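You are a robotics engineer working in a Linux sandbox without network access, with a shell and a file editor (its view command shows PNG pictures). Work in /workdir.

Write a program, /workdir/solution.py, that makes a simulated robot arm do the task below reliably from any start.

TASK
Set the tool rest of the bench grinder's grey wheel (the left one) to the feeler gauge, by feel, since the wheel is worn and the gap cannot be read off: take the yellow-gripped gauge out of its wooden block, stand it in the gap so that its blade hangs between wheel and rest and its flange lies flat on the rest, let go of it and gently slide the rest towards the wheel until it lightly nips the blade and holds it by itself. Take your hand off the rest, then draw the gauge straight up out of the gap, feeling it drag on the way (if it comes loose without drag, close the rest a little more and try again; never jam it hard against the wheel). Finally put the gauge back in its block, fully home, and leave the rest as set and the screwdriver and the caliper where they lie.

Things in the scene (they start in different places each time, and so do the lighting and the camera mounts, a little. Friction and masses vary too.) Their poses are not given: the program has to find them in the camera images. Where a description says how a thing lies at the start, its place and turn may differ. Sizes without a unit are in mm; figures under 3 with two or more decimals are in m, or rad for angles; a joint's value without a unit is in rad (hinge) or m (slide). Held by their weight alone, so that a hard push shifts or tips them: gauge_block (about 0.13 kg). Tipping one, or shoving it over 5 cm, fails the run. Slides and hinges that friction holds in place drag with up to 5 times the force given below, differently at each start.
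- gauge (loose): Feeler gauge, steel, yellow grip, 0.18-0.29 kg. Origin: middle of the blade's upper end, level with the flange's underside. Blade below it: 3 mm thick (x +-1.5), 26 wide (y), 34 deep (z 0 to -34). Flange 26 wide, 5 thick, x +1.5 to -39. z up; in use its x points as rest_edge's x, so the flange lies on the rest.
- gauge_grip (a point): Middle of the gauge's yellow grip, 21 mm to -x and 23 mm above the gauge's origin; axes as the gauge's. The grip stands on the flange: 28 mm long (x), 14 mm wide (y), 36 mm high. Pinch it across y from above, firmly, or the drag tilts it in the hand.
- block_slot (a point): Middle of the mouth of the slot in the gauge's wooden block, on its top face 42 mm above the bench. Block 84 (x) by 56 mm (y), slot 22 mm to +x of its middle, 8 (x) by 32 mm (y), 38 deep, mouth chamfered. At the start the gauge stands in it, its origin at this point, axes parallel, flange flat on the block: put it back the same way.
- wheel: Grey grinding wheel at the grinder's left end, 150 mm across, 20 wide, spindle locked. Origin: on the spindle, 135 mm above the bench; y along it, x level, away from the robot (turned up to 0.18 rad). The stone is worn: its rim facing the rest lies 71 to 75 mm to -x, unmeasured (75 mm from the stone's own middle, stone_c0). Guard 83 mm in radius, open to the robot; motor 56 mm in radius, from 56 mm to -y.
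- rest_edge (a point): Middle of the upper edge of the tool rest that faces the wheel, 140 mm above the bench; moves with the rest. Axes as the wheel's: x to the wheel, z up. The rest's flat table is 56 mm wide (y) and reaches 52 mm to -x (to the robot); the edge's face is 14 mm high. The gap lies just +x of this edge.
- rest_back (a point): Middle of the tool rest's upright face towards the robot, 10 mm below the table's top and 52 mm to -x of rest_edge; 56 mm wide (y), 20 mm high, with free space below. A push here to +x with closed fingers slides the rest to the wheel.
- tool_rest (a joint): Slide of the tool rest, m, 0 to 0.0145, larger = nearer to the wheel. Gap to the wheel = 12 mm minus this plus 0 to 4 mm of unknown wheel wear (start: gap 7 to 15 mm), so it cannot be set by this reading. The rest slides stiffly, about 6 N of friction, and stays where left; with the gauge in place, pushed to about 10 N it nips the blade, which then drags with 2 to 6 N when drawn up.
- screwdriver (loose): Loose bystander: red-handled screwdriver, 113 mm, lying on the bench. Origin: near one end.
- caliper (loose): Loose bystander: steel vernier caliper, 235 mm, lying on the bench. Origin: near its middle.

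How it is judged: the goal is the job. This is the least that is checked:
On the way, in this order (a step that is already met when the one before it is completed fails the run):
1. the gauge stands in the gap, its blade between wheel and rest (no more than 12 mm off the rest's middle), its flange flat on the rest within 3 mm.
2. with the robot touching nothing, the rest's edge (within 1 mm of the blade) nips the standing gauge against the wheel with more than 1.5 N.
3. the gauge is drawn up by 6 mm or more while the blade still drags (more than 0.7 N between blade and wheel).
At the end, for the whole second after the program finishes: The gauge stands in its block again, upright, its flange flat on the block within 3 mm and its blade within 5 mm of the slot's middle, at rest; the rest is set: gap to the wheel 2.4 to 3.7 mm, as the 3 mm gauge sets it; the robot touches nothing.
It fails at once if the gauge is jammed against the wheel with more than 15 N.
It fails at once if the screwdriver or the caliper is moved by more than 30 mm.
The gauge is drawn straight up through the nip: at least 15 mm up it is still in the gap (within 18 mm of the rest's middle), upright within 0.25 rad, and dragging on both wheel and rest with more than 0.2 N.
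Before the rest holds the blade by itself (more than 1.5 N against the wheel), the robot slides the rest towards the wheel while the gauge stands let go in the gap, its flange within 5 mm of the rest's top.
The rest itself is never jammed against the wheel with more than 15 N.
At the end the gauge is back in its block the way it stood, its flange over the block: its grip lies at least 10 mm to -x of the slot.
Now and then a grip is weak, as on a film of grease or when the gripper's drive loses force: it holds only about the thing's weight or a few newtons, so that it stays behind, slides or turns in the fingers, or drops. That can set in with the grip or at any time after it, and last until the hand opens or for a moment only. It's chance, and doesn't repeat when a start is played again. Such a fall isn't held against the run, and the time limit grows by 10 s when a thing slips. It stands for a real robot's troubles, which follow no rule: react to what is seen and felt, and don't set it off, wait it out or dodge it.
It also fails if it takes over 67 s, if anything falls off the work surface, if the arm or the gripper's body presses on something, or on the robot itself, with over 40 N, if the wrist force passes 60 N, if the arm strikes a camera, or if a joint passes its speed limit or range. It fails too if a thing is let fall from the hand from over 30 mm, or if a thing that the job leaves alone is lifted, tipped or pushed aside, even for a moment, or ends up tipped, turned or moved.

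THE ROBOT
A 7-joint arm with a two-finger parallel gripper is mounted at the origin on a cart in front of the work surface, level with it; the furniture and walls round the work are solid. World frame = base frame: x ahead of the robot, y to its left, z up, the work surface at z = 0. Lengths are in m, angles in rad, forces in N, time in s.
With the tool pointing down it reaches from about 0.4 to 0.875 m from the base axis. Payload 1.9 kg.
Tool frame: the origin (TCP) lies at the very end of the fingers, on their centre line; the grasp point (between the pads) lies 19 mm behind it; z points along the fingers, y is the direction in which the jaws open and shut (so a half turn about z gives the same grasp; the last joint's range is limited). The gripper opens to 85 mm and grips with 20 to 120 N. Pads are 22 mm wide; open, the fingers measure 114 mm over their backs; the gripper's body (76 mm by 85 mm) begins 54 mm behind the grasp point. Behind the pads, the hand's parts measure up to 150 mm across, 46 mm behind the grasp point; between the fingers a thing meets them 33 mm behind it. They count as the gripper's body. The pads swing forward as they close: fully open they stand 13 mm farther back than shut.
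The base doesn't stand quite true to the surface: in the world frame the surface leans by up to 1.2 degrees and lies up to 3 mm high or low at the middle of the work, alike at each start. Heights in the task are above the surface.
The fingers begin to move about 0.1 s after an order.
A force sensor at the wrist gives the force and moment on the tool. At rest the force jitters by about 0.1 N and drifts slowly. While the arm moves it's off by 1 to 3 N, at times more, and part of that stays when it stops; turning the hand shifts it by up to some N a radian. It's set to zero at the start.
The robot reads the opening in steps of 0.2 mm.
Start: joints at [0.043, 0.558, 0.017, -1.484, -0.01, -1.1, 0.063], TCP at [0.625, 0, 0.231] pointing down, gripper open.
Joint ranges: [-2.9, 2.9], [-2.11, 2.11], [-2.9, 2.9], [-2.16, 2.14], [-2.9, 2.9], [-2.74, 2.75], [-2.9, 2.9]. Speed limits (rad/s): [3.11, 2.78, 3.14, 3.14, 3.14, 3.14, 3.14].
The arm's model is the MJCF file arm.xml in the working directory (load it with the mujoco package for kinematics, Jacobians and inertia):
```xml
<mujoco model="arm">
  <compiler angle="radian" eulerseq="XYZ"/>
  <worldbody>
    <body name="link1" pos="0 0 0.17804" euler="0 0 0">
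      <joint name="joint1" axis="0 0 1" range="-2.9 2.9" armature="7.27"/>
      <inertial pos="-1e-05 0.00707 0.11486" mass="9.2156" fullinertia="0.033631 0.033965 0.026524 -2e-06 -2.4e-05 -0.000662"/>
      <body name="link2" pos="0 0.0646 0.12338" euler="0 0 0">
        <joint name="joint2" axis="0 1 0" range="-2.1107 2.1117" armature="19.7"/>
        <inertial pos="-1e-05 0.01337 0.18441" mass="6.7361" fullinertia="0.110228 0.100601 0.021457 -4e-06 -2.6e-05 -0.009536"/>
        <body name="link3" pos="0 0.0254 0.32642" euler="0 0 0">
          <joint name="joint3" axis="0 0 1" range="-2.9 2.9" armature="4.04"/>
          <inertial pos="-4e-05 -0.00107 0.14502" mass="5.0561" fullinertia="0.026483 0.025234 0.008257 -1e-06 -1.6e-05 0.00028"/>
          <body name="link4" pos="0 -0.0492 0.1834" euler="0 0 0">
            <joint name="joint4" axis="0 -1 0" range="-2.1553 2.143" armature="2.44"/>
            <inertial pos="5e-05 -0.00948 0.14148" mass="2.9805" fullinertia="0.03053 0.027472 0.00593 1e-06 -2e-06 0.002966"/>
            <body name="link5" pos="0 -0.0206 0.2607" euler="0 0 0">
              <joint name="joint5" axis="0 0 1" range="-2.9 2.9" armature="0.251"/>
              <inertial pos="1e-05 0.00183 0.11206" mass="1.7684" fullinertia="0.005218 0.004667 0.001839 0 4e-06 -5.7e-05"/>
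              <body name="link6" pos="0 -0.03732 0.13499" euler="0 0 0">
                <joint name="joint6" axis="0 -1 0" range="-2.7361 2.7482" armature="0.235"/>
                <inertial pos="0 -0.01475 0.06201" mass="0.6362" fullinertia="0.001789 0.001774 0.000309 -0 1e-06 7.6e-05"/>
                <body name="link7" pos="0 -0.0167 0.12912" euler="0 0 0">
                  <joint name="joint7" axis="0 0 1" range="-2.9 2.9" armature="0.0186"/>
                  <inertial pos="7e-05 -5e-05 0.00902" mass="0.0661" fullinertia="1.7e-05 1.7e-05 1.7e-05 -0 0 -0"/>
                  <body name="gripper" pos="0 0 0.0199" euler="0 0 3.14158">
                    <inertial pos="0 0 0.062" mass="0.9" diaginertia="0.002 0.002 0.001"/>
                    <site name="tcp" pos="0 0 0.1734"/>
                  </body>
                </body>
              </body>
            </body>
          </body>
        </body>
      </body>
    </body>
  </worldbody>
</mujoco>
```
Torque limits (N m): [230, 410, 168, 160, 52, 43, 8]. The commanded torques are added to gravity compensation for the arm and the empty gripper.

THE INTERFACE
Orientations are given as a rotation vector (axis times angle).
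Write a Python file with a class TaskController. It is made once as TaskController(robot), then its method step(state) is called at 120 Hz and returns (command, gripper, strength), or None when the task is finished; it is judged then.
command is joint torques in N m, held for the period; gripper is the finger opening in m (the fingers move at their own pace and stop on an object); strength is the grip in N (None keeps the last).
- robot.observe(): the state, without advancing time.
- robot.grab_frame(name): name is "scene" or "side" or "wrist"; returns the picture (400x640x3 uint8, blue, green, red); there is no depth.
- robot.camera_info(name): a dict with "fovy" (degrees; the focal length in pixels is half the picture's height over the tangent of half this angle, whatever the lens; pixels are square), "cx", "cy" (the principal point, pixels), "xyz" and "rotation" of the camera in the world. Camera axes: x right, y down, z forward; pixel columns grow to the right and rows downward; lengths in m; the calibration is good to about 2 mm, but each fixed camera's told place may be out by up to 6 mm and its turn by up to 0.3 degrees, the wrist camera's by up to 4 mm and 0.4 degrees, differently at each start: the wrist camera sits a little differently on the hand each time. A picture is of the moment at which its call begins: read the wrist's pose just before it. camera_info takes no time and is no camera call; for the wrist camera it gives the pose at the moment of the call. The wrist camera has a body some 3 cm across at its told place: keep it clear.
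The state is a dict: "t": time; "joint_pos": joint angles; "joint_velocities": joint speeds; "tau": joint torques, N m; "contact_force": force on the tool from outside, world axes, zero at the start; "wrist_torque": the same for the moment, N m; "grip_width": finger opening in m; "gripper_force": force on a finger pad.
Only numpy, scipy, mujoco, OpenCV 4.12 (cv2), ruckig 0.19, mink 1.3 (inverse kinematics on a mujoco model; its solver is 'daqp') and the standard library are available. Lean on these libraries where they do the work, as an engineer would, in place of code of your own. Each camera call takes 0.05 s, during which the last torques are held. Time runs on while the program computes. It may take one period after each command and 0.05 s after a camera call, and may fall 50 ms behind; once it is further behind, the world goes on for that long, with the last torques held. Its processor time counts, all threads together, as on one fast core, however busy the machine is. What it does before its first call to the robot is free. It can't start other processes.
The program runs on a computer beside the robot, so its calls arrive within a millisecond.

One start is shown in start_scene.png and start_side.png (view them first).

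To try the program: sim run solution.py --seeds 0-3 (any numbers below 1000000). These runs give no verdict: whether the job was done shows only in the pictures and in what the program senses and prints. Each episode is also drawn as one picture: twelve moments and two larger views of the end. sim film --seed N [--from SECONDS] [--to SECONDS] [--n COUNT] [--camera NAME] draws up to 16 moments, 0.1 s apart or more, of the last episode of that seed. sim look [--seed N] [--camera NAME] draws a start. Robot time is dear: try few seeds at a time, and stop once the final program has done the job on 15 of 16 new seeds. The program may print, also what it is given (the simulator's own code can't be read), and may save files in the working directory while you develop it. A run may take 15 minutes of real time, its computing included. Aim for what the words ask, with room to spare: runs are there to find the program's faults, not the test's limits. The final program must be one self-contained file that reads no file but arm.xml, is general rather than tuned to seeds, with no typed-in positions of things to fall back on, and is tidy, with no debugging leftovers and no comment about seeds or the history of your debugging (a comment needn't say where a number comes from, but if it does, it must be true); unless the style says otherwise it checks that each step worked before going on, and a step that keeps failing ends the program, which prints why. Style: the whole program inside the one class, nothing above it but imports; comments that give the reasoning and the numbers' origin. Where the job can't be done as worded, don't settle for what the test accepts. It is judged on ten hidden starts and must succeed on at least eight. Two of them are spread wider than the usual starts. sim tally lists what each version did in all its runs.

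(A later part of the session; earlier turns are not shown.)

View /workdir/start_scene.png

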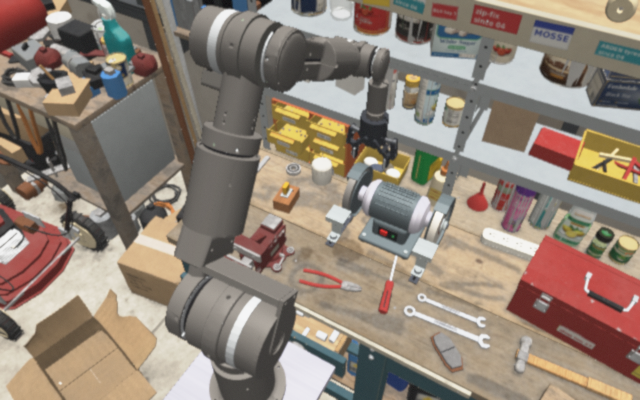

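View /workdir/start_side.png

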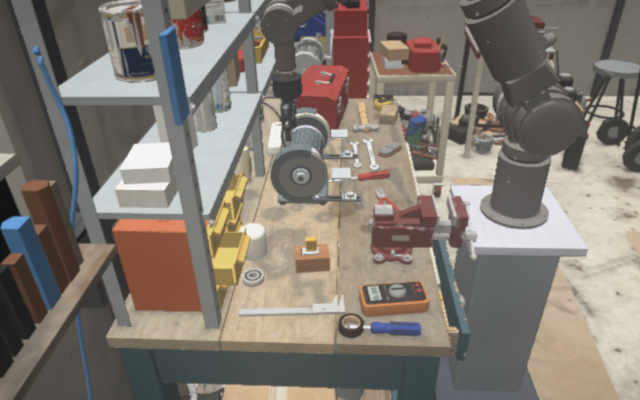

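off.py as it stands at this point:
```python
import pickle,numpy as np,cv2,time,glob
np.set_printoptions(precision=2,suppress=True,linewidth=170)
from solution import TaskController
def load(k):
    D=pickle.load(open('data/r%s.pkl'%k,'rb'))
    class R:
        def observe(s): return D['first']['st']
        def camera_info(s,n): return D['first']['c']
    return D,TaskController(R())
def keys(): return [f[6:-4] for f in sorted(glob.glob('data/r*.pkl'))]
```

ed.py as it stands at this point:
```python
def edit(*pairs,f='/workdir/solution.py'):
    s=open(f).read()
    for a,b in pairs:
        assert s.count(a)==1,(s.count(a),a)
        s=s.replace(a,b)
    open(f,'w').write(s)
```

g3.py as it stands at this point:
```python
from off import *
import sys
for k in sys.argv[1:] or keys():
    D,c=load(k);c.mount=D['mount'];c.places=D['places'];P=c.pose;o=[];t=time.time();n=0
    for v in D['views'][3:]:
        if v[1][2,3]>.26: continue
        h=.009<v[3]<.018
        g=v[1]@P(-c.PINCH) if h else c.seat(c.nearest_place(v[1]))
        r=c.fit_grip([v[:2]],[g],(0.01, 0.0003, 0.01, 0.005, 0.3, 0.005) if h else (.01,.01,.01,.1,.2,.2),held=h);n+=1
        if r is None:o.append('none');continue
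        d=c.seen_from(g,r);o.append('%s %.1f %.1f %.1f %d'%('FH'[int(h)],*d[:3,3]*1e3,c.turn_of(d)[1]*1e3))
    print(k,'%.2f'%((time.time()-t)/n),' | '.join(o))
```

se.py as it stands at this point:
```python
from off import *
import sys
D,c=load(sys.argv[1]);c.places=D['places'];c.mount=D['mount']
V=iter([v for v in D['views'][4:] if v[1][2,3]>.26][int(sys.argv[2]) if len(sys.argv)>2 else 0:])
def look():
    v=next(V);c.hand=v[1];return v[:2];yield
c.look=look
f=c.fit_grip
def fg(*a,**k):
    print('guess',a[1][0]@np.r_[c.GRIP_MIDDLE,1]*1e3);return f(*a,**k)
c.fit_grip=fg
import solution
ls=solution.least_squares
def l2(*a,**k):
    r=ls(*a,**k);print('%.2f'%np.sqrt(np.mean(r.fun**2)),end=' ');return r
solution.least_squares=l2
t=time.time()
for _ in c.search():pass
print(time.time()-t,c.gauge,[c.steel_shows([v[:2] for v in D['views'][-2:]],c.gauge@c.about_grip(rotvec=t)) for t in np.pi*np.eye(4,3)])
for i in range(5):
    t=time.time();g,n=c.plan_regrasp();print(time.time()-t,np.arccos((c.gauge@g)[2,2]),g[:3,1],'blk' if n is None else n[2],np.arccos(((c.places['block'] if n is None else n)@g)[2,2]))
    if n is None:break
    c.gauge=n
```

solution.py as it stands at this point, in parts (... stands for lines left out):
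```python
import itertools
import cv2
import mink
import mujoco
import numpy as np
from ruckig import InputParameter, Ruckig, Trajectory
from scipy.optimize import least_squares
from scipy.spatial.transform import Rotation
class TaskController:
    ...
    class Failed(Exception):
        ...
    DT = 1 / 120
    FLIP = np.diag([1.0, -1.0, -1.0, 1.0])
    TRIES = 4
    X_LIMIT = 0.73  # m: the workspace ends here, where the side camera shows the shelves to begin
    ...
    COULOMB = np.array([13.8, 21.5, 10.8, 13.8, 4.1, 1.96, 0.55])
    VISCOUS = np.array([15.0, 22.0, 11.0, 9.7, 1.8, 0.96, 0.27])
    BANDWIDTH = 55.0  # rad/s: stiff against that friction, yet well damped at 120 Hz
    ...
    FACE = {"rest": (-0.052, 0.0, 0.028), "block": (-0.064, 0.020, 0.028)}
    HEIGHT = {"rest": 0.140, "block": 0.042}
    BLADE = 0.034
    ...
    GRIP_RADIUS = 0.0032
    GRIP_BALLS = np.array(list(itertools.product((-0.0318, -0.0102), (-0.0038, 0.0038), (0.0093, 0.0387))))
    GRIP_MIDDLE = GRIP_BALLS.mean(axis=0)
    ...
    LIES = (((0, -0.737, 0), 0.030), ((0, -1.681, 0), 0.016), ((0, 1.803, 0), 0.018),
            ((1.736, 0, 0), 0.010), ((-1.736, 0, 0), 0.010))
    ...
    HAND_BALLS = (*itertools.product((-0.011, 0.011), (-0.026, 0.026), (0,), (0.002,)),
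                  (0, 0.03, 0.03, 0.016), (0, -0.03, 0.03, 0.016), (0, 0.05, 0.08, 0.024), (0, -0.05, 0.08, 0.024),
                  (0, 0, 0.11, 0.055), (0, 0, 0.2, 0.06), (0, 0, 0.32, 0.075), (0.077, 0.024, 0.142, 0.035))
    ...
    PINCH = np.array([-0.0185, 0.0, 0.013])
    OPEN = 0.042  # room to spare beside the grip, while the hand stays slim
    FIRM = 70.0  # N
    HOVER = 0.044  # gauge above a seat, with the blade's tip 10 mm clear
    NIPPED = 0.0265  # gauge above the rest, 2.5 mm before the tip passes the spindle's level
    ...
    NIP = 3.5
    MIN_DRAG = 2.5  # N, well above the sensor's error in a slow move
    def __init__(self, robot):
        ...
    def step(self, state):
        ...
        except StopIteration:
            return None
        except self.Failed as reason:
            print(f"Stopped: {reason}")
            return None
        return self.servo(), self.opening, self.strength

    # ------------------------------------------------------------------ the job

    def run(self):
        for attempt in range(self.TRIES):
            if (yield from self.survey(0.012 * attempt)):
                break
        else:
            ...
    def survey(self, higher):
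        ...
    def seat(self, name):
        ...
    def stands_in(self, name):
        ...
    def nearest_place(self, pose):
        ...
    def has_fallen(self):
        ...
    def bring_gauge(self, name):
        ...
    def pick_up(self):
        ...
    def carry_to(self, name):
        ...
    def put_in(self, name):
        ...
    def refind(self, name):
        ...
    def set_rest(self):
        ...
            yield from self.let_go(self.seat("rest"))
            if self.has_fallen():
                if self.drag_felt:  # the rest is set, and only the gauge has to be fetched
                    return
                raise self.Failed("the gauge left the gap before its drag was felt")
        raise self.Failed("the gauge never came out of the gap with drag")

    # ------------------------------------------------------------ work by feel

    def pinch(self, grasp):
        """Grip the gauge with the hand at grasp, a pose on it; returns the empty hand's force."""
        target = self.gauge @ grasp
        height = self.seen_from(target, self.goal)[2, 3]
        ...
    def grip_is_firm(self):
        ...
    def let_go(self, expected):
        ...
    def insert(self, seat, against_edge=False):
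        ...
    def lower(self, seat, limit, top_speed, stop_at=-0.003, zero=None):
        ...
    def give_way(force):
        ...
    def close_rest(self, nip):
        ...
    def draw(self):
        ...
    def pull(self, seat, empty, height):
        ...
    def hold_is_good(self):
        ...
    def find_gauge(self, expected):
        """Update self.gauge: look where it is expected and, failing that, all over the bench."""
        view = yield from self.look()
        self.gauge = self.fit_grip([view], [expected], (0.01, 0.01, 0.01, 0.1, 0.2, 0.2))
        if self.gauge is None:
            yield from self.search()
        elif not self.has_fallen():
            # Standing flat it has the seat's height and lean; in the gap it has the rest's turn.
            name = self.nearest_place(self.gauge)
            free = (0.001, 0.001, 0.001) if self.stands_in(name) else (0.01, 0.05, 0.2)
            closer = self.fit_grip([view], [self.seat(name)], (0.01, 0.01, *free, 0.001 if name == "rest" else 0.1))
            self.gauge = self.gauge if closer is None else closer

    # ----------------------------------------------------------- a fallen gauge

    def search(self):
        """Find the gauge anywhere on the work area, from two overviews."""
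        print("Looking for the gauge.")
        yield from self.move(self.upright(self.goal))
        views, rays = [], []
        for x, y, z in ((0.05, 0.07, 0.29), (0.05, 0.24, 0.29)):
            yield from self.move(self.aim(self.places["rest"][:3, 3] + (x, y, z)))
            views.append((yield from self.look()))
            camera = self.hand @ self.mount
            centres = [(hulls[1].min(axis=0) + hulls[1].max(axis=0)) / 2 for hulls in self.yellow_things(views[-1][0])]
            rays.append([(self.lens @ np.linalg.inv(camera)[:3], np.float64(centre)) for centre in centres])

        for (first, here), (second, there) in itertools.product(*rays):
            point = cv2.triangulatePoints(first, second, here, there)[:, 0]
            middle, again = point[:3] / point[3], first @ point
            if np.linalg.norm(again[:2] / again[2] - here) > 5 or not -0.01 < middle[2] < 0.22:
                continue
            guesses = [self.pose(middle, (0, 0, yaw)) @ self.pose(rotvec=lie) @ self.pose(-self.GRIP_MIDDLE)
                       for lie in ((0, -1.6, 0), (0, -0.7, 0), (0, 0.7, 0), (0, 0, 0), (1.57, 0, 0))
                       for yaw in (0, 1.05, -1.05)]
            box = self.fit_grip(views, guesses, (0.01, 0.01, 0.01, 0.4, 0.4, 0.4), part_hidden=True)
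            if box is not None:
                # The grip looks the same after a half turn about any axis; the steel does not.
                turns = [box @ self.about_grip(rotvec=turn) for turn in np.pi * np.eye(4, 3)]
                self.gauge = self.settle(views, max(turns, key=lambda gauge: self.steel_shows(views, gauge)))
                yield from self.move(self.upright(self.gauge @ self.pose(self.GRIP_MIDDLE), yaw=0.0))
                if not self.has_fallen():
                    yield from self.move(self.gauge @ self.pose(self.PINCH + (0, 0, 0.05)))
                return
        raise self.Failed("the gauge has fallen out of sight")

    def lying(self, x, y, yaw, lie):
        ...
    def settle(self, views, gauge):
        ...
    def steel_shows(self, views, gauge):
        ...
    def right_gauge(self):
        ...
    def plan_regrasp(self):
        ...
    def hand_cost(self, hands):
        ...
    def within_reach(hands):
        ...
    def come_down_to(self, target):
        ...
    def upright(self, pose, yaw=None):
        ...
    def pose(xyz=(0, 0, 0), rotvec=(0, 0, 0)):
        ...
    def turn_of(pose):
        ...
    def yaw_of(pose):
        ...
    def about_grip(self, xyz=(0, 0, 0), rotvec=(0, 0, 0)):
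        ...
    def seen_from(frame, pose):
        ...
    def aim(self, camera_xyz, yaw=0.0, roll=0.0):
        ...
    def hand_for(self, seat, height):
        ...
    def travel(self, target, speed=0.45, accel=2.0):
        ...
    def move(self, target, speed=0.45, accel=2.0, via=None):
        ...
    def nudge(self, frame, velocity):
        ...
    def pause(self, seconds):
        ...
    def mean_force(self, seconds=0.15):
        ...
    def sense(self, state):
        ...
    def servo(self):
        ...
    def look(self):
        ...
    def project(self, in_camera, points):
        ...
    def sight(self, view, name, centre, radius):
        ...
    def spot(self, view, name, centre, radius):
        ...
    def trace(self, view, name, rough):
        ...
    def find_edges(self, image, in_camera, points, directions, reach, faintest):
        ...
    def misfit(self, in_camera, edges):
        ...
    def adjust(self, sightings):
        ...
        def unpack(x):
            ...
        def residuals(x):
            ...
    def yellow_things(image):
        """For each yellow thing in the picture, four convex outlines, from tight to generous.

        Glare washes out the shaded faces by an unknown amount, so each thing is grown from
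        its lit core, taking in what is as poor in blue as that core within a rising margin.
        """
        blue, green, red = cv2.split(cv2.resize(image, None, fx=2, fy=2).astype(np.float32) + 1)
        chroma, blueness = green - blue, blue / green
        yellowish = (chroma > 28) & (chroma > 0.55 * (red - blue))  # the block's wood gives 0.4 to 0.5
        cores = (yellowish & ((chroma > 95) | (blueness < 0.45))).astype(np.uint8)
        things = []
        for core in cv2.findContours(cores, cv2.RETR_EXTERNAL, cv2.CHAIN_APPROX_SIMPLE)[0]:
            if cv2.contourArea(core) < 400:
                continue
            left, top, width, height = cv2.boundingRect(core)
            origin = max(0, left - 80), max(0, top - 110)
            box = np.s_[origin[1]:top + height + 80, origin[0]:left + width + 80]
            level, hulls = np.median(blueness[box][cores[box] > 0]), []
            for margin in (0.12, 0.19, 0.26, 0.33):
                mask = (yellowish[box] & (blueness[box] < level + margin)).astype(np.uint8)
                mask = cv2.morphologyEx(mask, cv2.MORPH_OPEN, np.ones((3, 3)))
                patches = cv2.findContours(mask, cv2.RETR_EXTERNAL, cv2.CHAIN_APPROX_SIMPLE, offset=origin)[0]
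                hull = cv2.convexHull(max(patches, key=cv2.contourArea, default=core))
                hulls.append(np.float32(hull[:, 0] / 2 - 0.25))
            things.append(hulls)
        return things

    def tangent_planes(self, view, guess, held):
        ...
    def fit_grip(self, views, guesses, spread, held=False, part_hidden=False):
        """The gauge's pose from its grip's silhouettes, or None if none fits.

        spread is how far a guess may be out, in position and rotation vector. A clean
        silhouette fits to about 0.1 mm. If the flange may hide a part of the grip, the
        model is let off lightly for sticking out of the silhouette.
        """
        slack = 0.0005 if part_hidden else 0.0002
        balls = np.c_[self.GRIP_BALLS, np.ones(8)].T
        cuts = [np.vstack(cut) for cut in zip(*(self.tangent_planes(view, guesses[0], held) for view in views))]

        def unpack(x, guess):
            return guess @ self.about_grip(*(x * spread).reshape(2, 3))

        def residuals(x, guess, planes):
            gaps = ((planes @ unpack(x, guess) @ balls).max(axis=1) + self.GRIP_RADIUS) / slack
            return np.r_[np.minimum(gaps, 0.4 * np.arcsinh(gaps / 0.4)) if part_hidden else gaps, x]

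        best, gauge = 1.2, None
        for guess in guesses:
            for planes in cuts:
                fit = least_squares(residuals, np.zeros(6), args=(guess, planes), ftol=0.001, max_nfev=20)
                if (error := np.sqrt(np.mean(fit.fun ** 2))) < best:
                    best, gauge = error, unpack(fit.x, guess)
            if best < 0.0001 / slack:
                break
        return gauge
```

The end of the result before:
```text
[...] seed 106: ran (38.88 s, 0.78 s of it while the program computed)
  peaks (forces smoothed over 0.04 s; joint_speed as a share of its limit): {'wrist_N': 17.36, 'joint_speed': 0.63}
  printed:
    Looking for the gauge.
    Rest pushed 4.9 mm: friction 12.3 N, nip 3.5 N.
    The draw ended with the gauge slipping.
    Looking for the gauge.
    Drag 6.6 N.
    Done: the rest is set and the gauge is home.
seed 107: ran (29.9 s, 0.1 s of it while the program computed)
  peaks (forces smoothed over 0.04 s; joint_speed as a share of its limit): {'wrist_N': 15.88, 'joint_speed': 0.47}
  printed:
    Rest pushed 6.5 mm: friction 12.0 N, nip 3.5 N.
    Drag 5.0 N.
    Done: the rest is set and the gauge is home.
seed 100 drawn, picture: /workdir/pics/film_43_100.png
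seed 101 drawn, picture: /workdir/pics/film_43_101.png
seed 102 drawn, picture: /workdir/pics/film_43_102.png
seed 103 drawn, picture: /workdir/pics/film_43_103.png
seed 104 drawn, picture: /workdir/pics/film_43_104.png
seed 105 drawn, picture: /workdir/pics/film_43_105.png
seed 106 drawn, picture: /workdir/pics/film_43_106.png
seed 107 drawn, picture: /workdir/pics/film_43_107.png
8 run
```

```bash
cd /workdir; cat solution.py logger.py > dev.py; cat >> dev.py <<'E'
    def search(s):
        raise s.Failed('cut short')
        yield
E
sim run dev.py --seeds 106 | tee o.txt; K=$(grep KEY o.txt | awk '{print $2}'); python -c "
from off import *
D,c=load('$K');im=D['views'][-1][0];o=np.array((270,150))
r=cv2.warpAffine(im,np.array([[3.5,0,-3.5*o[0]],[0,3.5,-3.5*o[1]]]),(800,850))
for t in c.yellow_things(im):
  for h,col in zip(t,[(255,0,0),(0,255,0),(0,0,255),(255,0,255)]): cv2.polylines(r,[((h-o)*3.5).round().astype(np.int32)],True,col)
cv2.imwrite('n.png',r)"
```

View /workdir/n.png

```text
seed 106: ran (15.01 s, 0.1 s of it while the program computed)
  peaks (forces smoothed over 0.04 s; joint_speed as a share of its limit): {'wrist_N': 3.19, 'joint_speed': 0.63}
  printed:
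    mount [-1.36  0.53 -0.03] [-0.83  4.47 -0.55] up [ 0.42 -3.86] inl [80, 80, 76, 72, 80]
    rest [562.12 -54.79 140.63] -0.01  block [586.32 189.57  43.56] -0.36
       fit 5.0 free [ 0.17 -0.02  2.01] [-6.  0. 12.]
       fit 8.2 held [0.47 0.13 1.75] [1. 2. 2.]
       fit 10.0 held [ 0.12  0.11 -0.28] [-0. 11.  2.]
       fit none
    Stopped: cut short
    KEY 47625 w 2.465807406560957 travel 3.4, pinch 5.0, travel 8.2, insert 10.0, let_go 13.2, search 13.7
seed 106 drawn, picture: /workdir/pics/film_44_106.png
1 run
```

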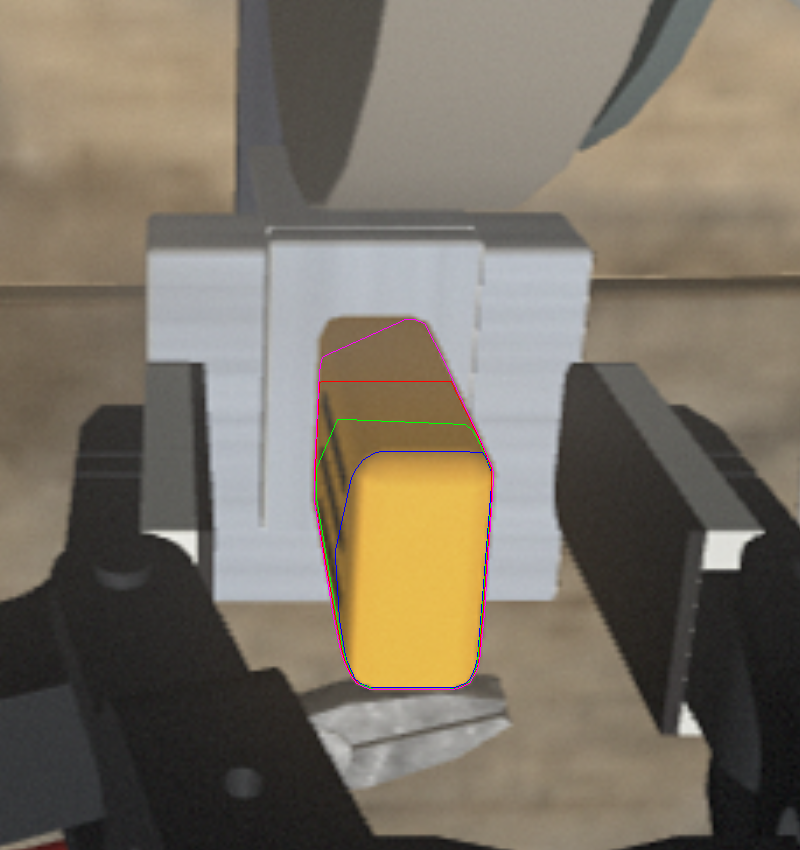

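```bash
cd /workdir; python - <<'E'
from ed import edit
s=open('solution.py').read()
def between(a,b): i=s.index(a);return s[i:s.index(b,i)]
edit((between('            level, hulls = np.median','                patches = cv2'),'''            level, hulls = np.median(blueness[box][cores[box] > 0]), []
            masks = [yellowish[box] & (blueness[box] < level + margin) for margin in (0.12, 0.19, 0.26, 0.33)]
            # At worst the shaded front is as pale as the bench, but its backdrop is steel.
            warm = (red[box] - blue[box] > 30) & (chroma[box] > 0.45 * (red[box] - blue[box]))
            split = top + height // 2 - origin[1]
            masks.append(np.vstack([warm[:split], masks[1][split:]]))
            for mask in masks:
                mask = cv2.morphologyEx(mask.astype(np.uint8), cv2.MORPH_OPEN, np.ones((3, 3)))
'''),('four convex outlines','five convex outlines'),
(between('        elif not self.has_fallen():','    # ---------------------------------------------------------'),'''        elif not self.has_fallen():
            self.fit_in_seat([view])

    def fit_in_seat(self, views, part_hidden=False):
        """Sharpen self.gauge: standing, it has the seat's height and lean; in the gap, the rest's turn."""
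        name = self.nearest_place(self.gauge)
        lift_and_lean = (0.001, 0.001, 0.001) if self.stands_in(name) else (0.01, 0.02, 0.1)
        spread = (0.01, 0.01, *lift_and_lean, 0.001 if name == "rest" else 0.1)
        closer = self.fit_grip(views, [self.seat(name)], spread, part_hidden=part_hidden)
        self.gauge = self.gauge if closer is None else closer

'''),
('''                if not self.has_fallen():
                    yield from self.move(self.gauge @''','''                if not self.has_fallen():
                    self.fit_in_seat(views, part_hidden=True)
                    yield from self.move(self.gauge @'''),
('''        slack = 0.0005 if part_hidden else 0.0002
''','''        slack = 0.0006 if part_hidden else 0.0002
'''),('best, gauge = 1.2, None','best, gauge = 1.0, None'))
E
cat > g4.py <<'E'
from off import *
import collections
for haze,tint in ((0,(1,1,1)),(25,(1,1,1)),(45,(1.04,.97,1)),(25,(.9,1.03,1)),(0,(.6,.6,.6))):
  C=collections.Counter();bad=[]
  for k in keys():
    D,c=load(k);c.mount=D['mount'];c.places=D['places'];P=c.pose
    for i,v in enumerate(D['views'][3:14]):
        if v[1][2,3]>.26 or v[3]<.009: continue
        h=.009<v[3]<.018
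        g=v[1]@P(-c.PINCH) if h else c.seat(c.nearest_place(v[1]))
        F=lambda im:c.fit_grip([(im,v[1])],[g],(0.01, 0.0003, 0.01, 0.005, 0.3, 0.005) if h else (.01,.01,.01,.1,.2,.2),held=h)
        r0=F(v[0])
        if r0 is None:
            if haze==0 and tint[0]==1: print('none',k,round(v[2],1),h)
            continue
        r=F(np.clip((v[0]*(1-haze/400)+haze)*tint,0,255).astype(np.uint8))
        if r is None:C['none'+'FH'[int(h)]]+=1;continue
        d=c.seen_from(r0,r)
        if np.hypot(*d[:2,3])>.0013 or abs(d[2,3])>.0025 or abs(c.turn_of(d)[1])>.04: C['off'+'FH'[int(h)]]+=1;bad.append((k,i,int(h),(d[:3,3]*1e3).round(1).tolist()))
        else:C['ok']+=1
  print(haze,tint,dict(C),bad)
E
python g4.py; python g3.py 47625 47445
```

```text
none 45154 10.7 False
none 45154 22.4 False
none 45154 35.8 False
none 45399 4.4 False
none 46895 10.9 False
none 46921 26.3 False
0 (1, 1, 1) {'ok': 124} []
25 (1, 1, 1) {'ok': 123, 'noneH': 1} []
45 (1.04, 0.97, 1) {'ok': 108, 'noneH': 5, 'offF': 9, 'noneF': 2} [('45677', 0, 0, [0.0, -0.1, -2.5]), ('45891', 0, 0, [-0.5, -0.3, -2.6]), ('45891', 4, 0, [-5.3, -6.4, -5.1]), ('46895', 0, 0, [-0.5, -0.6, -3.2]), ('46921', 4, 0, [-3.9, -8.8, -3.7]), ('47445', 0, 0, [-0.5, -0.4, -3.1]), ('47909', 0, 0, [-0.7, -0.3, -2.9]), ('48591', 4, 0, [-4.6, -5.4, -4.3]), ('48591', 7, 0, [-4.5, -5.6, -4.7])]
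25 (0.9, 1.03, 1) {'ok': 119, 'offH': 1, 'offF': 4} [('45154', 10, 1, [1.5, 0.2, 1.3]), ('46615', 0, 0, [-0.6, -0.4, -2.6]), ('46921', 0, 0, [0.4, 0.4, 3.6]), ('47625', 0, 0, [0.3, 0.0, 2.5]), ('48591', 0, 0, [0.4, 0.2, 3.2])]
0 (0.6, 0.6, 0.6) {'ok': 118, 'noneF': 5, 'offF': 1} [('47445', 0, 0, [-0.7, -0.4, -3.0])]
47625 0.05 F 0.2 0.0 2.4 3 | H 0.6 0.0 1.6 2 | H 0.1 0.1 1.5 10 | F -1.4 0.0 0.3 -17
47445 0.04 F 0.4 0.1 1.4 10 | H 0.2 0.1 -0.1 11 | H 0.7 0.2 0.3 4 | F -12.0 0.0 -0.1 -5 | F -1.5 -0.0 -1.0 2 | H -0.0 0.1 0.5 12 | H 0.1 0.1 0.8 9 | H -0.1 0.2 0.4 18 | H -0.0 0.2 0.5 12 | F 0.6 -0.1 0.5 0
```

```bash
cd /workdir; sed -i 's/(0.01, 0.01, 0.01, 0.1, 0.2, 0.2)/(0.01, 0.01, 0.01, 0.02, 0.2, 0.2)/' solution.py; sed -i 's/(.01,.01,.01,.1,.2,.2)/(.01,.01,.01,.02,.2,.2)/' g4.py; python g4.py | tail -5 | cut -c1-330; cp data/fall1.pkl data/rf1.pkl; python se.py f1 | tail -7 | cut -c1-150; rm data/rf1.pkl; sim run solution.py --seeds 200-207
```

```text
0 (1, 1, 1) {'ok': 124} []
25 (1, 1, 1) {'ok': 123, 'noneH': 1} []
45 (1.04, 0.97, 1) {'ok': 109, 'noneH': 5, 'offF': 5, 'noneF': 5} [('45677', 0, 0, [-0.1, -0.2, -2.7]), ('45891', 0, 0, [-0.5, -0.3, -2.7]), ('46895', 0, 0, [-0.5, -0.6, -3.5]), ('47445', 0, 0, [-0.5, -0.4, -3.1]), ('47909', 0, 0, [-0.8, -0.3, -3.0])]
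25 (0.9, 1.03, 1) {'ok': 119, 'offH': 1, 'offF': 4} [('45154', 10, 1, [1.5, 0.2, 1.3]), ('46615', 0, 0, [-0.6, -0.4, -2.7]), ('46921', 0, 0, [0.4, 0.4, 3.5]), ('47625', 0, 0, [0.3, 0.0, 2.5]), ('48591', 0, 0, [0.4, 0.2, 3.2])]
0 (0.6, 0.6, 0.6) {'ok': 116, 'noneF': 6, 'offF': 2} [('46895', 0, 0, [-0.7, -0.5, -2.7]), ('47445', 0, 0, [-0.7, -0.5, -3.0])]
0.67 0.59 0.64 0.81 49.90 1.1572694778442383 [[ 0.68 -0.12 -0.72  0.59]
 [-0.73 -0.13 -0.67  0.18]
 [-0.01  0.98 -0.17  0.02]
 [ 0.    0.    0.    1.  ]] [np.float64(0.982482589836504), np.float64(1.0265598806455212), np.float64(1.5159860035515766), np.float64(1.8999999999999
0.1350874900817871 0.24539884855281632 [-1.  0.  0.] [-0.    0.99 -0.15  0.01] 0.2230590596175349
0.12931561470031738 0.8480415410119493 [-1.  0.  0.] [0.66 0.01 0.75 0.03] 1.063477953123182
0.13123703002929688 0.3524649708375241 [0. 1. 0.] blk 0.37210740801710984
seed 200: ran (28.67 s, 0.11 s of it while the program computed)
  peaks (forces smoothed over 0.04 s; joint_speed as a share of its limit): {'wrist_N': 14.71, 'joint_speed': 0.52}
  printed:
    Rest pushed 8.1 mm: friction 10.8 N, nip 3.5 N.
    Drag 6.0 N.
    Done: the rest is set and the gauge is home.
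seed 201: ran (29.96 s, 0.07 s of it while the program computed)
  peaks (forces smoothed over 0.04 s; joint_speed as a share of its limit): {'wrist_N': 16.68, 'joint_speed': 0.46}
  printed:
    Rest pushed 7.5 mm: friction 11.9 N, nip 3.6 N.
    Drag 5.9 N.
    Done: the rest is set and the gauge is home.
seed 202: ran (29.82 s, 0.1 s of it while the program computed)
  peaks (forces smoothed over 0.04 s; joint_speed as a share of its limit): {'wrist_N': 17.61, 'joint_speed': 0.46}
  printed:
    Rest pushed 8.7 mm: friction 11.5 N, nip 3.8 N.
    Drag 8.3 N.
    Done: the rest is set and the gauge is home.
seed 203: ran (29.27 s, 0.07 s of it while the program computed)
  peaks (forces smoothed over 0.04 s; joint_speed as a share of its limit): {'wrist_N': 13.86, 'joint_speed': 0.46}
  printed:
    Rest pushed 8.8 mm: friction 9.4 N, nip 3.6 N.
    Drag 5.2 N.
    Done: the rest is set and the gauge is home.
seed 204: ran (30.06 s, 0.09 s of it while the program computed)
  peaks (forces smoothed over 0.04 s; joint_speed as a share of its limit): {'wrist_N': 16.94, 'joint_speed': 0.57}
  printed:
    Rest pushed 8.0 mm: friction 11.9 N, nip 3.7 N.
    Drag 9.6 N.
    Done: the rest is set and the gauge is home.
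seed 205: ran (28.72 s, 0.05 s of it while the program computed)
  peaks (forces smoothed over 0.04 s; joint_speed as a share of its limit): {'wrist_N': 15.99, 'joint_speed': 0.46}
  printed:
    Rest pushed 7.0 mm: friction 12.3 N, nip 3.5 N.
    Drag 4.5 N.
    Done: the rest is set and the gauge is home.
seed 206: ran (30.19 s, 0.08 s of it while the program computed)
  peaks (forces smoothed over 0.04 s; joint_speed as a share of its limit): {'wrist_N': 17.53, 'joint_speed': 0.62}
  printed:
    Rest pushed 9.6 mm: friction 12.1 N, nip 3.7 N.
    Drag 8.2 N.
    Done: the rest is set and the gauge is home.
seed 207: ran (30.97 s, 0.12 s of it while the program computed)
  peaks (forces smoothed over 0.04 s; joint_speed as a share of its limit): {'wrist_N': 17.22, 'joint_speed': 0.5}
  printed:
    Rest pushed 6.8 mm: friction 12.2 N, nip 3.5 N.
    Drag 5.1 N.
    Done: the rest is set and the gauge is home.
seed 200 drawn, picture: /workdir/pics/film_52_200.png
seed 201 drawn, picture: /workdir/pics/film_52_201.png
seed 202 drawn, picture: /workdir/pics/film_52_202.png
seed 203 drawn, picture: /workdir/pics/film_52_203.png
seed 204 drawn, picture: /workdir/pics/film_52_204.png
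seed 205 drawn, picture: /workdir/pics/film_52_205.png
seed 206 drawn, picture: /workdir/pics/film_52_206.png
seed 207 drawn, picture: /workdir/pics/film_52_207.png
8 run
```

```bash
cd /workdir; sim run solution.py --seeds 208-215 | grep -v drawn; python -c "
import cv2,glob,numpy as np
T=[]
for s in range(200,216):
    im=cv2.imread(sorted(glob.glob('pics/film_*_%d.png'%s))[-1])[675:];r=cv2.resize(np.hstack([im[:,150:520],im[:,760:1100]]),None,fx=.66,fy=.66,interpolation=3);T.append(cv2.putText(r,str(s),(5,20),0,.7,(255,0,0),2))
cv2.imwrite('n.png',np.vstack([np.hstack(T[i:i+4]) for i in range(0,16,4)]))"
```

View /workdir/n.png

```text
seed 208: ran (30.27 s, 0.1 s of it while the program computed)
  peaks (forces smoothed over 0.04 s; joint_speed as a share of its limit): {'wrist_N': 16.19, 'joint_speed': 0.58}
  printed:
    Rest pushed 7.6 mm: friction 12.2 N, nip 3.6 N.
    Drag 7.8 N.
    Done: the rest is set and the gauge is home.
seed 209: ran (30.5 s, 0.09 s of it while the program computed)
  peaks (forces smoothed over 0.04 s; joint_speed as a share of its limit): {'wrist_N': 14.17, 'joint_speed': 0.51}
  printed:
    Rest pushed 10.6 mm: friction 10.6 N, nip 3.5 N.
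    Drag 5.0 N.
    Done: the rest is set and the gauge is home.
seed 210: ran (29.68 s, 0.09 s of it while the program computed)
  peaks (forces smoothed over 0.04 s; joint_speed as a share of its limit): {'wrist_N': 16.87, 'joint_speed': 0.45}
  printed:
    Rest pushed 7.5 mm: friction 12.1 N, nip 3.6 N.
    Drag 7.6 N.
    Done: the rest is set and the gauge is home.
seed 211: ran (30.79 s, 0.08 s of it while the program computed)
  peaks (forces smoothed over 0.04 s; joint_speed as a share of its limit): {'wrist_N': 17.28, 'joint_speed': 0.5}
  printed:
    Rest pushed 10.9 mm: friction 12.2 N, nip 3.7 N.
    Drag 7.5 N.
    Done: the rest is set and the gauge is home.
seed 212: ran (31.16 s, 0.07 s of it while the program computed)
  peaks (forces smoothed over 0.04 s; joint_speed as a share of its limit): {'wrist_N': 16.43, 'joint_speed': 0.52}
  printed:
    Rest pushed 9.8 mm: friction 11.9 N, nip 3.7 N.
    Drag 4.8 N.
    Done: the rest is set and the gauge is home.
seed 213: ran (31.58 s, 0.08 s of it while the program computed)
  peaks (forces smoothed over 0.04 s; joint_speed as a share of its limit): {'wrist_N': 16.71, 'joint_speed': 0.51}
  printed:
    Rest pushed 7.5 mm: friction 12.0 N, nip 3.5 N.
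    Poor grip: 45 N on the pads.
    The draw ended with the gauge slipping.
    Drag 4.5 N.
    Done: the rest is set and the gauge is home.
seed 214: ran (32.83 s, 0.05 s of it while the program computed)
  peaks (forces smoothed over 0.04 s; joint_speed as a share of its limit): {'wrist_N': 17.01, 'joint_speed': 0.62}
  printed:
    Rest pushed 10.8 mm: friction 12.3 N, nip 3.7 N.
    Poor grip: 5 N on the pads.
    The draw ended with the gauge slipping.
    Drag 6.8 N.
    Done: the rest is set and the gauge is home.
seed 215: ran (29.4 s, 0.08 s of it while the program computed)
  peaks (forces smoothed over 0.04 s; joint_speed as a share of its limit): {'wrist_N': 16.14, 'joint_speed': 0.61}
  printed:
    Rest pushed 6.4 mm: friction 12.1 N, nip 3.7 N.
    Drag 4.3 N.
    Done: the rest is set and the gauge is home.
8 run
```

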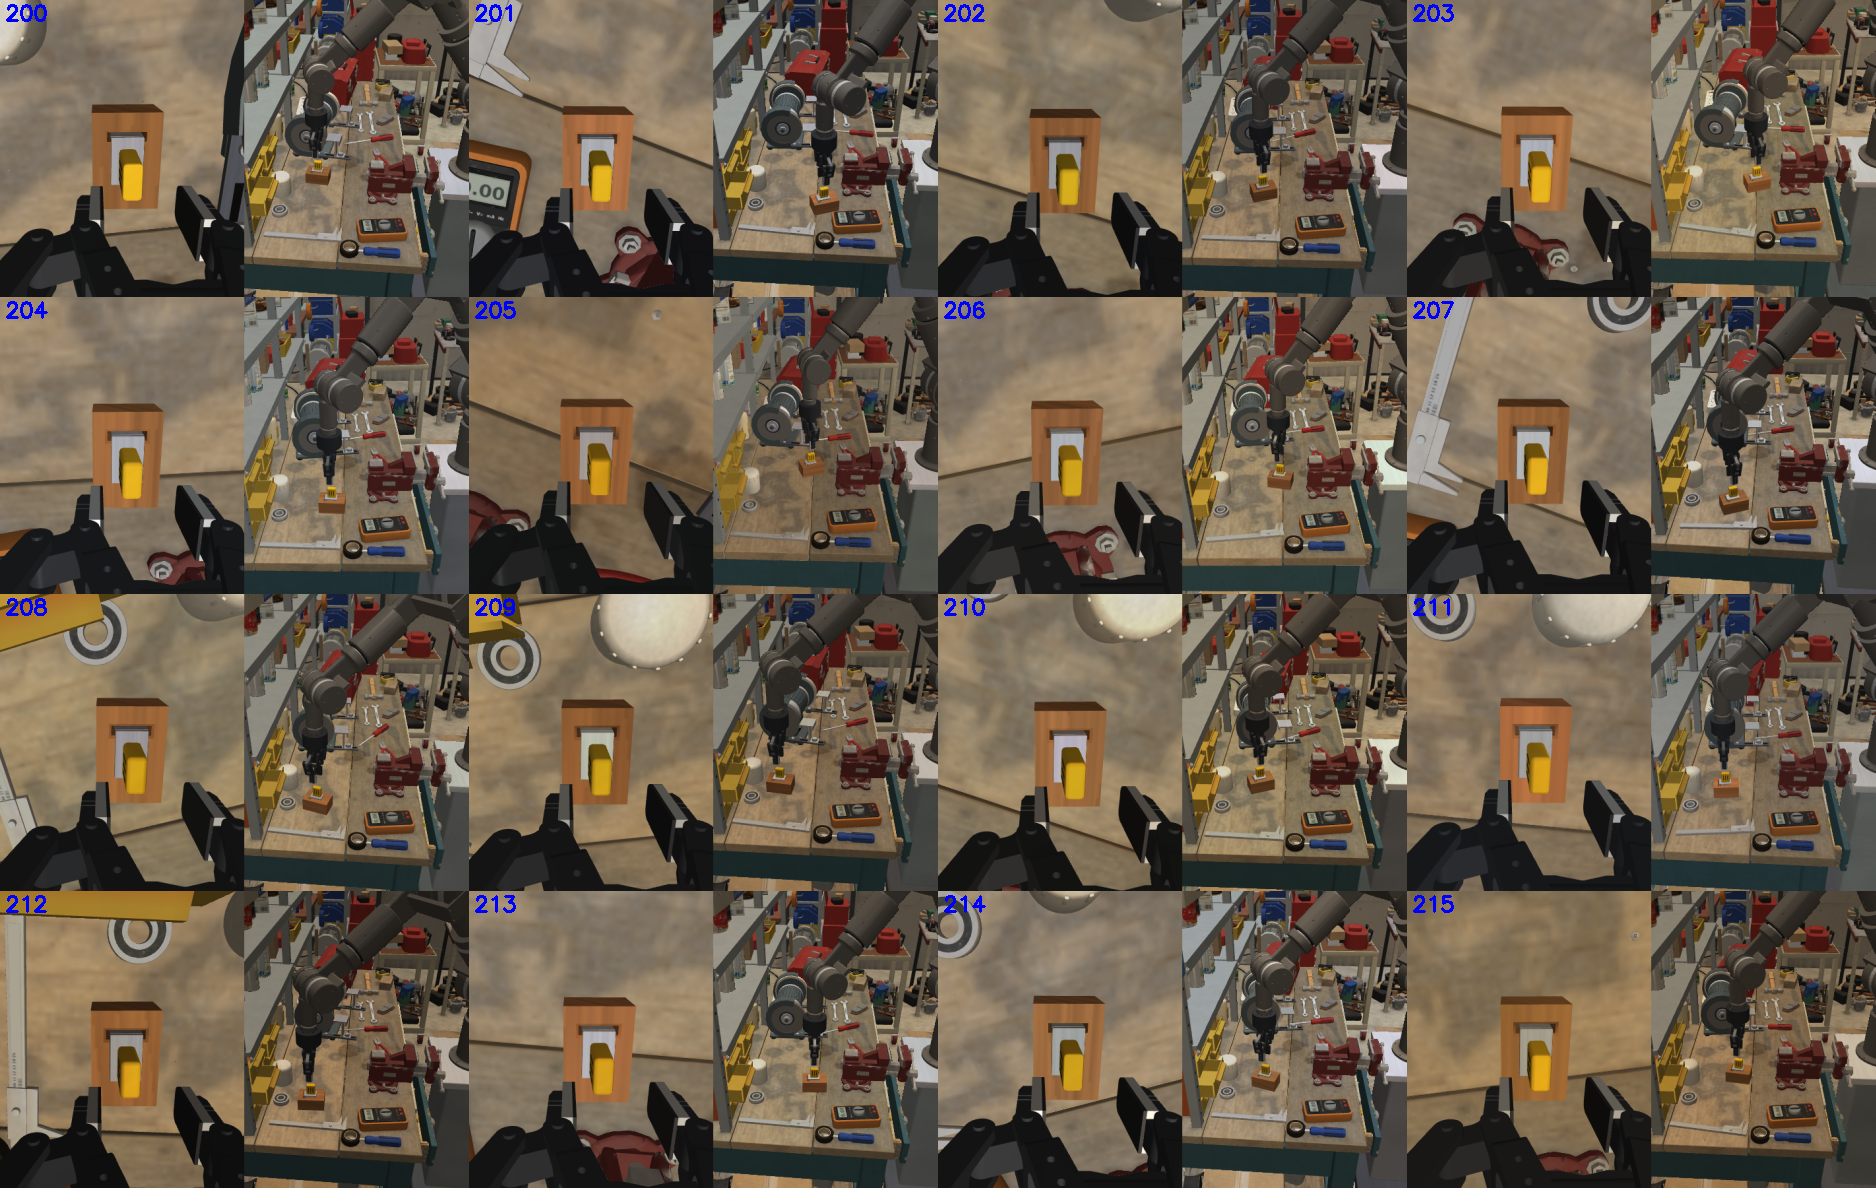

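```bash
cd /workdir; sim tally; sed -n '460,720p' solution.py; grep -niE "seed|debug|pickle|open\(" solution.py; mkdir -p scratch; mv data m.png n.png l.txt o.txt scratch/; for f in *.py; do [ $f = solution.py ] || mv $f scratch/; done; rm -rf __pycache__; ls
```

```text
versions 1-2: 3 runs
version 3, dev.py: 1 runs, on seeds 0; peak wrist force 40 N, highest fall 0 mm, largest shift of a thing to be left alone 0 mm
version 4, dev.py: 4 runs, on seeds 0-3; peak wrist force 61 N, highest fall 0 mm, largest shift of a thing to be left alone 0 mm
version 5, dev.py: 6 runs, on seeds 1,3-7; peak wrist force 64 N, highest fall 78 mm, largest shift of a thing to be left alone 23 mm
version 6, dev.py: 8 runs, on seeds 1,4-5,8-11,15; peak wrist force 45 N, highest fall 28 mm, largest shift of a thing to be left alone 0 mm
version 7, dev.py: 4 runs, on seeds 0,4,9,15; peak wrist force 3 N, highest fall 0 mm, largest shift of a thing to be left alone 0 mm
version 8, dev.py: 1 runs, on seeds 0; peak wrist force 4 N, highest fall 48 mm, largest shift of a thing to be left alone 0 mm
version 9, dev.py: 1 runs, on seeds 0; peak wrist force 41 N, highest fall 48 mm, largest shift of a thing to be left alone 0 mm
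version 10, dev.py: 4 runs, on seeds 0,4,9,15; peak wrist force 32 N, highest fall 118 mm, largest shift of a thing to be left alone 0 mm
version 11, dev.py: 3 runs, on seeds 1,4,12; peak wrist force 16 N, highest fall 104 mm, largest shift of a thing to be left alone 0 mm
version 12, solution.py: 8 runs, on seeds 100-107; peak wrist force 17 N, highest fall 0 mm, largest shift of a thing to be left alone 0 mm
version 13, dev.py: 1 runs, on seeds 106; peak wrist force 3 N, highest fall 0 mm, largest shift of a thing to be left alone 0 mm
version 14, solution.py as it stands: 16 runs, on seeds 200-215; peak wrist force 18 N, highest fall 0 mm, largest shift of a thing to be left alone 0 mm
        spread = (0.01, 0.01, *lift_and_lean, 0.001 if name == "rest" else 0.1)
        closer = self.fit_grip(views, [self.seat(name)], spread, part_hidden=part_hidden)
        self.gauge = self.gauge if closer is None else closer

    # ----------------------------------------------------------- a fallen gauge

    def search(self):
        """Find the gauge anywhere on the work area, from two overviews."""
        print("Looking for the gauge.")
        yield from self.move(self.upright(self.goal))
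        views, rays = [], []
        for x, y, z in ((0.05, 0.07, 0.29), (0.05, 0.24, 0.29)):
            yield from self.move(self.aim(self.places["rest"][:3, 3] + (x, y, z)))
            views.append((yield from self.look()))
            camera = self.hand @ self.mount
            centres = [(hulls[1].min(axis=0) + hulls[1].max(axis=0)) / 2 for hulls in self.yellow_things(views[-1][0])]
            rays.append([(self.lens @ np.linalg.inv(camera)[:3], np.float64(centre)) for centre in centres])

        for (first, here), (second, there) in itertools.product(*rays):
            point = cv2.triangulatePoints(first, second, here, there)[:, 0]
            middle, again = point[:3] / point[3], first @ point
            if np.linalg.norm(again[:2] / again[2] - here) > 5 or not -0.01 < middle[2] < 0.22:
                continue
            guesses = [self.pose(middle, (0, 0, yaw)) @ self.pose(rotvec=lie) @ self.pose(-self.GRIP_MIDDLE)
                       for lie in ((0, -1.6, 0), (0, -0.7, 0), (0, 0.7, 0), (0, 0, 0), (1.57, 0, 0))
                       for yaw in (0, 1.05, -1.05)]
            box = self.fit_grip(views, guesses, (0.01, 0.01, 0.01, 0.4, 0.4, 0.4), part_hidden=True)
            if box is not None:
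                # The grip looks the same after a half turn about any axis; the steel does not.
                turns = [box @ self.about_grip(rotvec=turn) for turn in np.pi * np.eye(4, 3)]
                self.gauge = self.settle(views, max(turns, key=lambda gauge: self.steel_shows(views, gauge)))
                yield from self.move(self.upright(self.gauge @ self.pose(self.GRIP_MIDDLE), yaw=0.0))
                if not self.has_fallen():
                    self.fit_in_seat(views, part_hidden=True)
                    yield from self.move(self.gauge @ self.pose(self.PINCH + (0, 0, 0.05)))
                return
        raise self.Failed("the gauge has fallen out of sight")

    def lying(self, x, y, yaw, lie):
        """The gauge lying on the bench in one of the LIES, its grip at x, y from the rest's edge."""
        turn, height = lie
        middle = self.places["rest"] @ self.pose((x, y, height - self.HEIGHT["rest"]), (0, 0, yaw))
        return middle @ self.pose(rotvec=turn) @ self.pose(-self.GRIP_MIDDLE)

    def settle(self, views, gauge):
        """Sharpen a pose that is close to lying flat, since the bench then fixes height and lean."""
        local = self.seen_from(self.places["rest"], gauge) @ self.pose(self.GRIP_MIDDLE)
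        for lie in self.LIES:
            flat = self.lying(*local[:2, 3], self.yaw_of(local @ self.pose(rotvec=lie[0]).T), lie)
            off = self.seen_from(flat, gauge)
            if np.linalg.norm(self.turn_of(off)) < 0.35 and np.linalg.norm(off[:3, 3]) < 0.012:
                fit = self.fit_grip(views, [flat], (0.002, 0.002, 0.002, 0.01, 0.01, 0.01), part_hidden=True)
                return gauge if fit is None else fit
        return gauge

    def steel_shows(self, views, gauge):
        """How much the pictures look like steel where that pose would put the blade."""
        blade = np.array(list(itertools.product((0,), (-0.009, 0, 0.009), (-0.006, -0.014, -0.022, -0.030))))
        sunk = max(0, -(blade @ gauge[2, :3] + gauge[2, 3]).min() - 0.003)
        score = -100 * sunk
        for image, hand in views:
            pixels = self.project(self.seen_from(hand @ self.mount, gauge), blade)
            blue, _, red = cv2.remap(image, np.float32(pixels[None]), None, cv2.INTER_LINEAR)[0].T + 1.0
            score += np.minimum(blue / red, 0.95).mean()
        return score

    def right_gauge(self):
        """Move the fallen gauge one regrasp nearer to standing in its block."""
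        grasp, next_pose = self.plan_regrasp()
        yield from self.come_down_to(self.gauge @ grasp @ self.pose((0, 0, 0.04)))
        yield from self.pinch(grasp)
        if self.hold is None:
            next_pose = self.gauge
        elif next_pose is None:
            yield from self.come_down_to(self.hand_for(self.seat("block"), self.HOVER + 0.018))
            yield from self.carry_to("block")
            return
        else:
            yield from self.come_down_to(self.pose((0, 0, 0.015)) @ next_pose @ grasp)
            yield from self.lower(self.pose(next_pose[:3, 3] - (0, 0, 0.01)), 3.0, 0.015)
        self.opening, self.hold = self.OPEN, None
        yield from self.pause(0.3)
        yield from self.move(self.goal @ self.pose((0, 0, 0.04)))
        view = yield from self.look()
        self.gauge = self.fit_grip([view], [next_pose], (0.002, 0.002, 0.002, 0.02, 0.02, 0.02), part_hidden=True)
        if self.gauge is None:
            yield from self.search()

    def plan_regrasp(self):
        """The next grasp and where to lay the gauge with it (None: in the block).

        The hand cannot lean enough to stand a lying gauge up in one go. So the poses it
        can lie in on the free bench form a graph, joined where one grasp serves both,
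        and the cheapest chain to the block is followed.
        """
        # Jaws across the grip's width or, for a gauge on its side, across its length.
        grasps = np.array([self.pose(self.GRIP_MIDDLE, (0, 0, quarter * np.pi / 2))
                           @ self.pose(rotvec=(0, pitch, 0)) @ self.pose((0, 0, -depth))
                           for quarter in range(4) for pitch in np.linspace(-1.75, 1.75, 29)
                           for depth in ((0.004, -0.001) if quarter % 2 else (0.007,))])
        block = self.seen_from(self.places["rest"], self.places["block"] @ self.pose((-0.022, 0, 0)))
        poses = [self.gauge, self.seat("block")]
        for x, y in itertools.product((-0.04, 0.01, 0.06), (0.11, 0.16, 0.21, 0.26)):
            # The clear bench is the strip left of the grinder that the block itself stands in.
            if np.linalg.norm(block[:2, 3] - (x, y)) > 0.105 and x > min(0, block[0, 3]):
                poses += [self.lying(x, y, yaw, lie) for lie in self.LIES for yaw in np.arange(12) * np.pi / 6]
        cost = self.hand_cost(np.array(poses)[:, None] @ grasps)

        onward = cost[1]  # cost of finishing, once the gauge is held in each grasp
        for _ in range(3):
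            from_pose = (cost + onward).min(axis=1)
            from_pose[:2] = np.inf, 0
            onward = (cost + from_pose[:, None]).min(axis=0)
        grasp = np.argmin(cost[0] + onward)
        if np.isinf(cost[0, grasp] + onward[grasp]):
            raise self.Failed("the gauge has fallen where the hand cannot pinch its grip")
        pose = np.argmin(cost[:, grasp] + from_pose)
        return grasps[grasp], None if pose == 1 else poses[pose]

    def hand_cost(self, hands):
        """Cost of each hand pose: more the more it leans, infinite if out of reach or in collision."""
        rise, yaw = hands[..., 2, 2], self.yaw_of(hands)
        usable = (rise > 0.4) & (abs(yaw) < 1.55)
        hands = hands[usable]
        fine = self.within_reach(hands)
        # Boxes round the bench, the block, the rest on its bracket, the grinder and the shelves.
        rest = self.places["rest"]
        for frame, low, high in ((rest, (-1, -1, -1), (1, 1, -0.140)),
                                 (self.places["block"], (-0.064, -0.028, -1), (0.020, 0.028, 0)),
                                 (rest, (-0.065, -0.3, -1), (0, 0.030, 0)),
                                 (rest, (0.005, -0.3, -1), (0.18, 0.035, 0.08)),
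                                 (np.eye(4), (self.X_LIMIT, -1, -1), (2, 1, 1))):
            local = np.linalg.inv(frame)[:3] @ hands
            for *centre, radius in self.HAND_BALLS:
                point = local @ (*centre, 1)
                fine &= np.linalg.norm(point - np.clip(point, low, high), axis=-1) > radius
        usable[usable] = fine
        return np.where(usable, 1 + 4 * (1 - rise) ** 2 + 0.03 * yaw ** 2, np.inf)

    @staticmethod
    def within_reach(hands):
        """Which hand poses the arm can take with its elbow up; lengths are from arm.xml."""
        up = hands[..., :3, 2]
        joint6 = wrist = hands[..., :3, 3] + 0.322 * up - (0, 0, 0.301)
        # The forearm ends 54 mm along joint 6's axis, which itself depends on the forearm.
        for _ in range(3):
            span = np.linalg.norm(wrist, axis=-1)
            heading = np.arctan2(wrist[..., 1], wrist[..., 0])
            slope = (np.arcsin(wrist[..., 2] / span)
                     - np.arccos(np.clip((span ** 2 + 0.396 ** 2 - 0.510 ** 2) / (2 * 0.396 * span), -1, 1)))
            forearm = np.stack([np.cos(slope) * np.cos(heading), np.cos(slope) * np.sin(heading), np.sin(slope)], -1)
            axis = np.cross(up, forearm)
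            bend = np.linalg.norm(axis, axis=-1) + 1e-9
            wrist = joint6 + 0.054 * axis / bend[..., None]
        unflipped = axis[..., 1] * np.cos(heading) - axis[..., 0] * np.sin(heading) > 0
        # Keep inside the elbow's range and away from the straight wrist's singularity.
        return (span > 0.455) & (bend > 0.2) & unflipped

    def come_down_to(self, target):
        """Reach a leaning pose near the bench by way of upright poses above everything."""
        accel = 2.0 if self.hold is None else 1.2
        for pose in (self.upright(self.goal), self.upright(target), target):
            yield from self.move(pose, accel=accel)

    def upright(self, pose, yaw=None):
        """The upright hand pose over a pose, level with the top of the wheel's guard."""
        return self.pose((*pose[:2, 3], 0.225), (0, 0, self.yaw_of(pose) if yaw is None else yaw))

    # ------------------------------------------------------------------- motion

    @staticmethod
    def pose(xyz=(0, 0, 0), rotvec=(0, 0, 0)):
        out = np.eye(4)
        out[:3, :3] = cv2.Rodrigues(np.array(rotvec, float))[0]
        out[:3, 3] = xyz
        return out

    @staticmethod
    def turn_of(pose):
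        return Rotation.from_matrix(pose[:3, :3]).as_rotvec()

    @staticmethod
    def yaw_of(pose):
        """The turn about the vertical that is left when the lean is taken out."""
        return np.arctan2(pose[..., 1, 0] - pose[..., 0, 1], pose[..., 0, 0] + pose[..., 1, 1])

    def about_grip(self, xyz=(0, 0, 0), rotvec=(0, 0, 0)):
        """A shift of the gauge, with a turn about the middle of its grip."""
        return self.pose(self.GRIP_MIDDLE + xyz, rotvec) @ self.pose(-self.GRIP_MIDDLE)

    @staticmethod
    def seen_from(frame, pose):
        return np.linalg.solve(frame, pose)

    def aim(self, camera_xyz, yaw=0.0, roll=0.0):
        """The hand pose that puts the wrist camera at a point."""
        hand = self.pose(rotvec=(0, 0, yaw)) @ self.pose(rotvec=(roll, 0, 0))
        hand[:3, 3] = camera_xyz - hand[:3, :3] @ self.mount[:3, 3]
        return hand

    def hand_for(self, seat, height):
        """The hand pose that puts the held gauge upright at a height over a seat."""
        return seat @ self.pose((0, 0, height)) @ np.linalg.inv(self.hold)

    def travel(self, target, speed=0.45, accel=2.0):
        """Move between block and rest on an arc that passes in front of the wheel."""
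        rest = self.places["rest"]
        ends = [self.seen_from(rest, end)[1, 3] for end in (self.goal, target)]
        corner = None
        if abs(ends[0] - ends[1]) > 0.05:
            corner = (rest @ self.pose((-0.01, max(ends), 0.095)))[:3, 3]
        yield from self.move(target, speed, accel, corner)

    def move(self, target, speed=0.45, accel=2.0, via=None):
        """Jerk-limited move through free space: straight, or bent towards the point via."""
        start, before = self.goal, self.force
        first, last = start[:3, 3], target[:3, 3]
        via = (first + last) / 2 if via is None else via
        turn = self.turn_of(self.seen_from(start, target))
        # A radian counts as 0.27 m, which holds the wrist to about half its speed limit.
        length = max(np.linalg.norm(via - first) + np.linalg.norm(last - via), 0.27 * np.linalg.norm(turn), 1e-6)
        request, path = InputParameter(1), Trajectory(1)
        request.target_position = [length]
        request.max_velocity, request.max_acceleration, request.max_jerk = [speed], [accel], [8 * accel]
        Ruckig(1).calculate(request, path)
        t, pace = 0.0, 1.0
        while t < path.duration:
            # The path's clock slows down whenever a joint would run faster than 1.9 rad/s.
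            pace = min(1.0, pace * min(1.03, np.sqrt(1.9 / max(abs(self.v_ref).max(), 0.1))))
            t += pace * self.DT
            part = path.at_time(min(t, path.duration))[0][0] / length
            self.goal = start @ self.pose(rotvec=part * turn)
            self.goal[:3, 3] = (1 - part) ** 2 * first + 2 * part * (1 - part) * via + part ** 2 * last
            if np.linalg.norm(self.force) > np.linalg.norm(before) + 25:
                raise self.Failed("the hand ran into something")
            yield

    def nudge(self, frame, velocity):
        """Advance the goal for one period at a velocity given in a frame's axes."""
        self.goal = self.pose(frame[:3, :3] @ velocity * self.DT) @ self.goal

    def pause(self, seconds):
        for _ in range(round(seconds / self.DT)):
            yield

    def mean_force(self, seconds=0.15):
        """The force at a standstill; the first third of the time is left for settling."""
        samples = []
        for _ in self.pause(seconds):
            yield
            samples.append(self.force)
        return np.mean(samples[len(samples) // 3:], axis=0)

    def sense(self, state):
        self.state = state
        self.data.qpos[:] = state["joint_pos"]
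        mujoco.mj_forward(self.model, self.data)
        tool = self.pose(self.data.site("tcp").xpos)
        tool[:3, :3] = self.data.site("tcp").xmat.reshape(3, 3)
        self.hand = tool @ self.FLIP
        self.force = self.force + 0.4 * (state["contact_force"] - self.force)
arm.xml
pics
scratch
solution.py
start_scene.png
start_side.png
```

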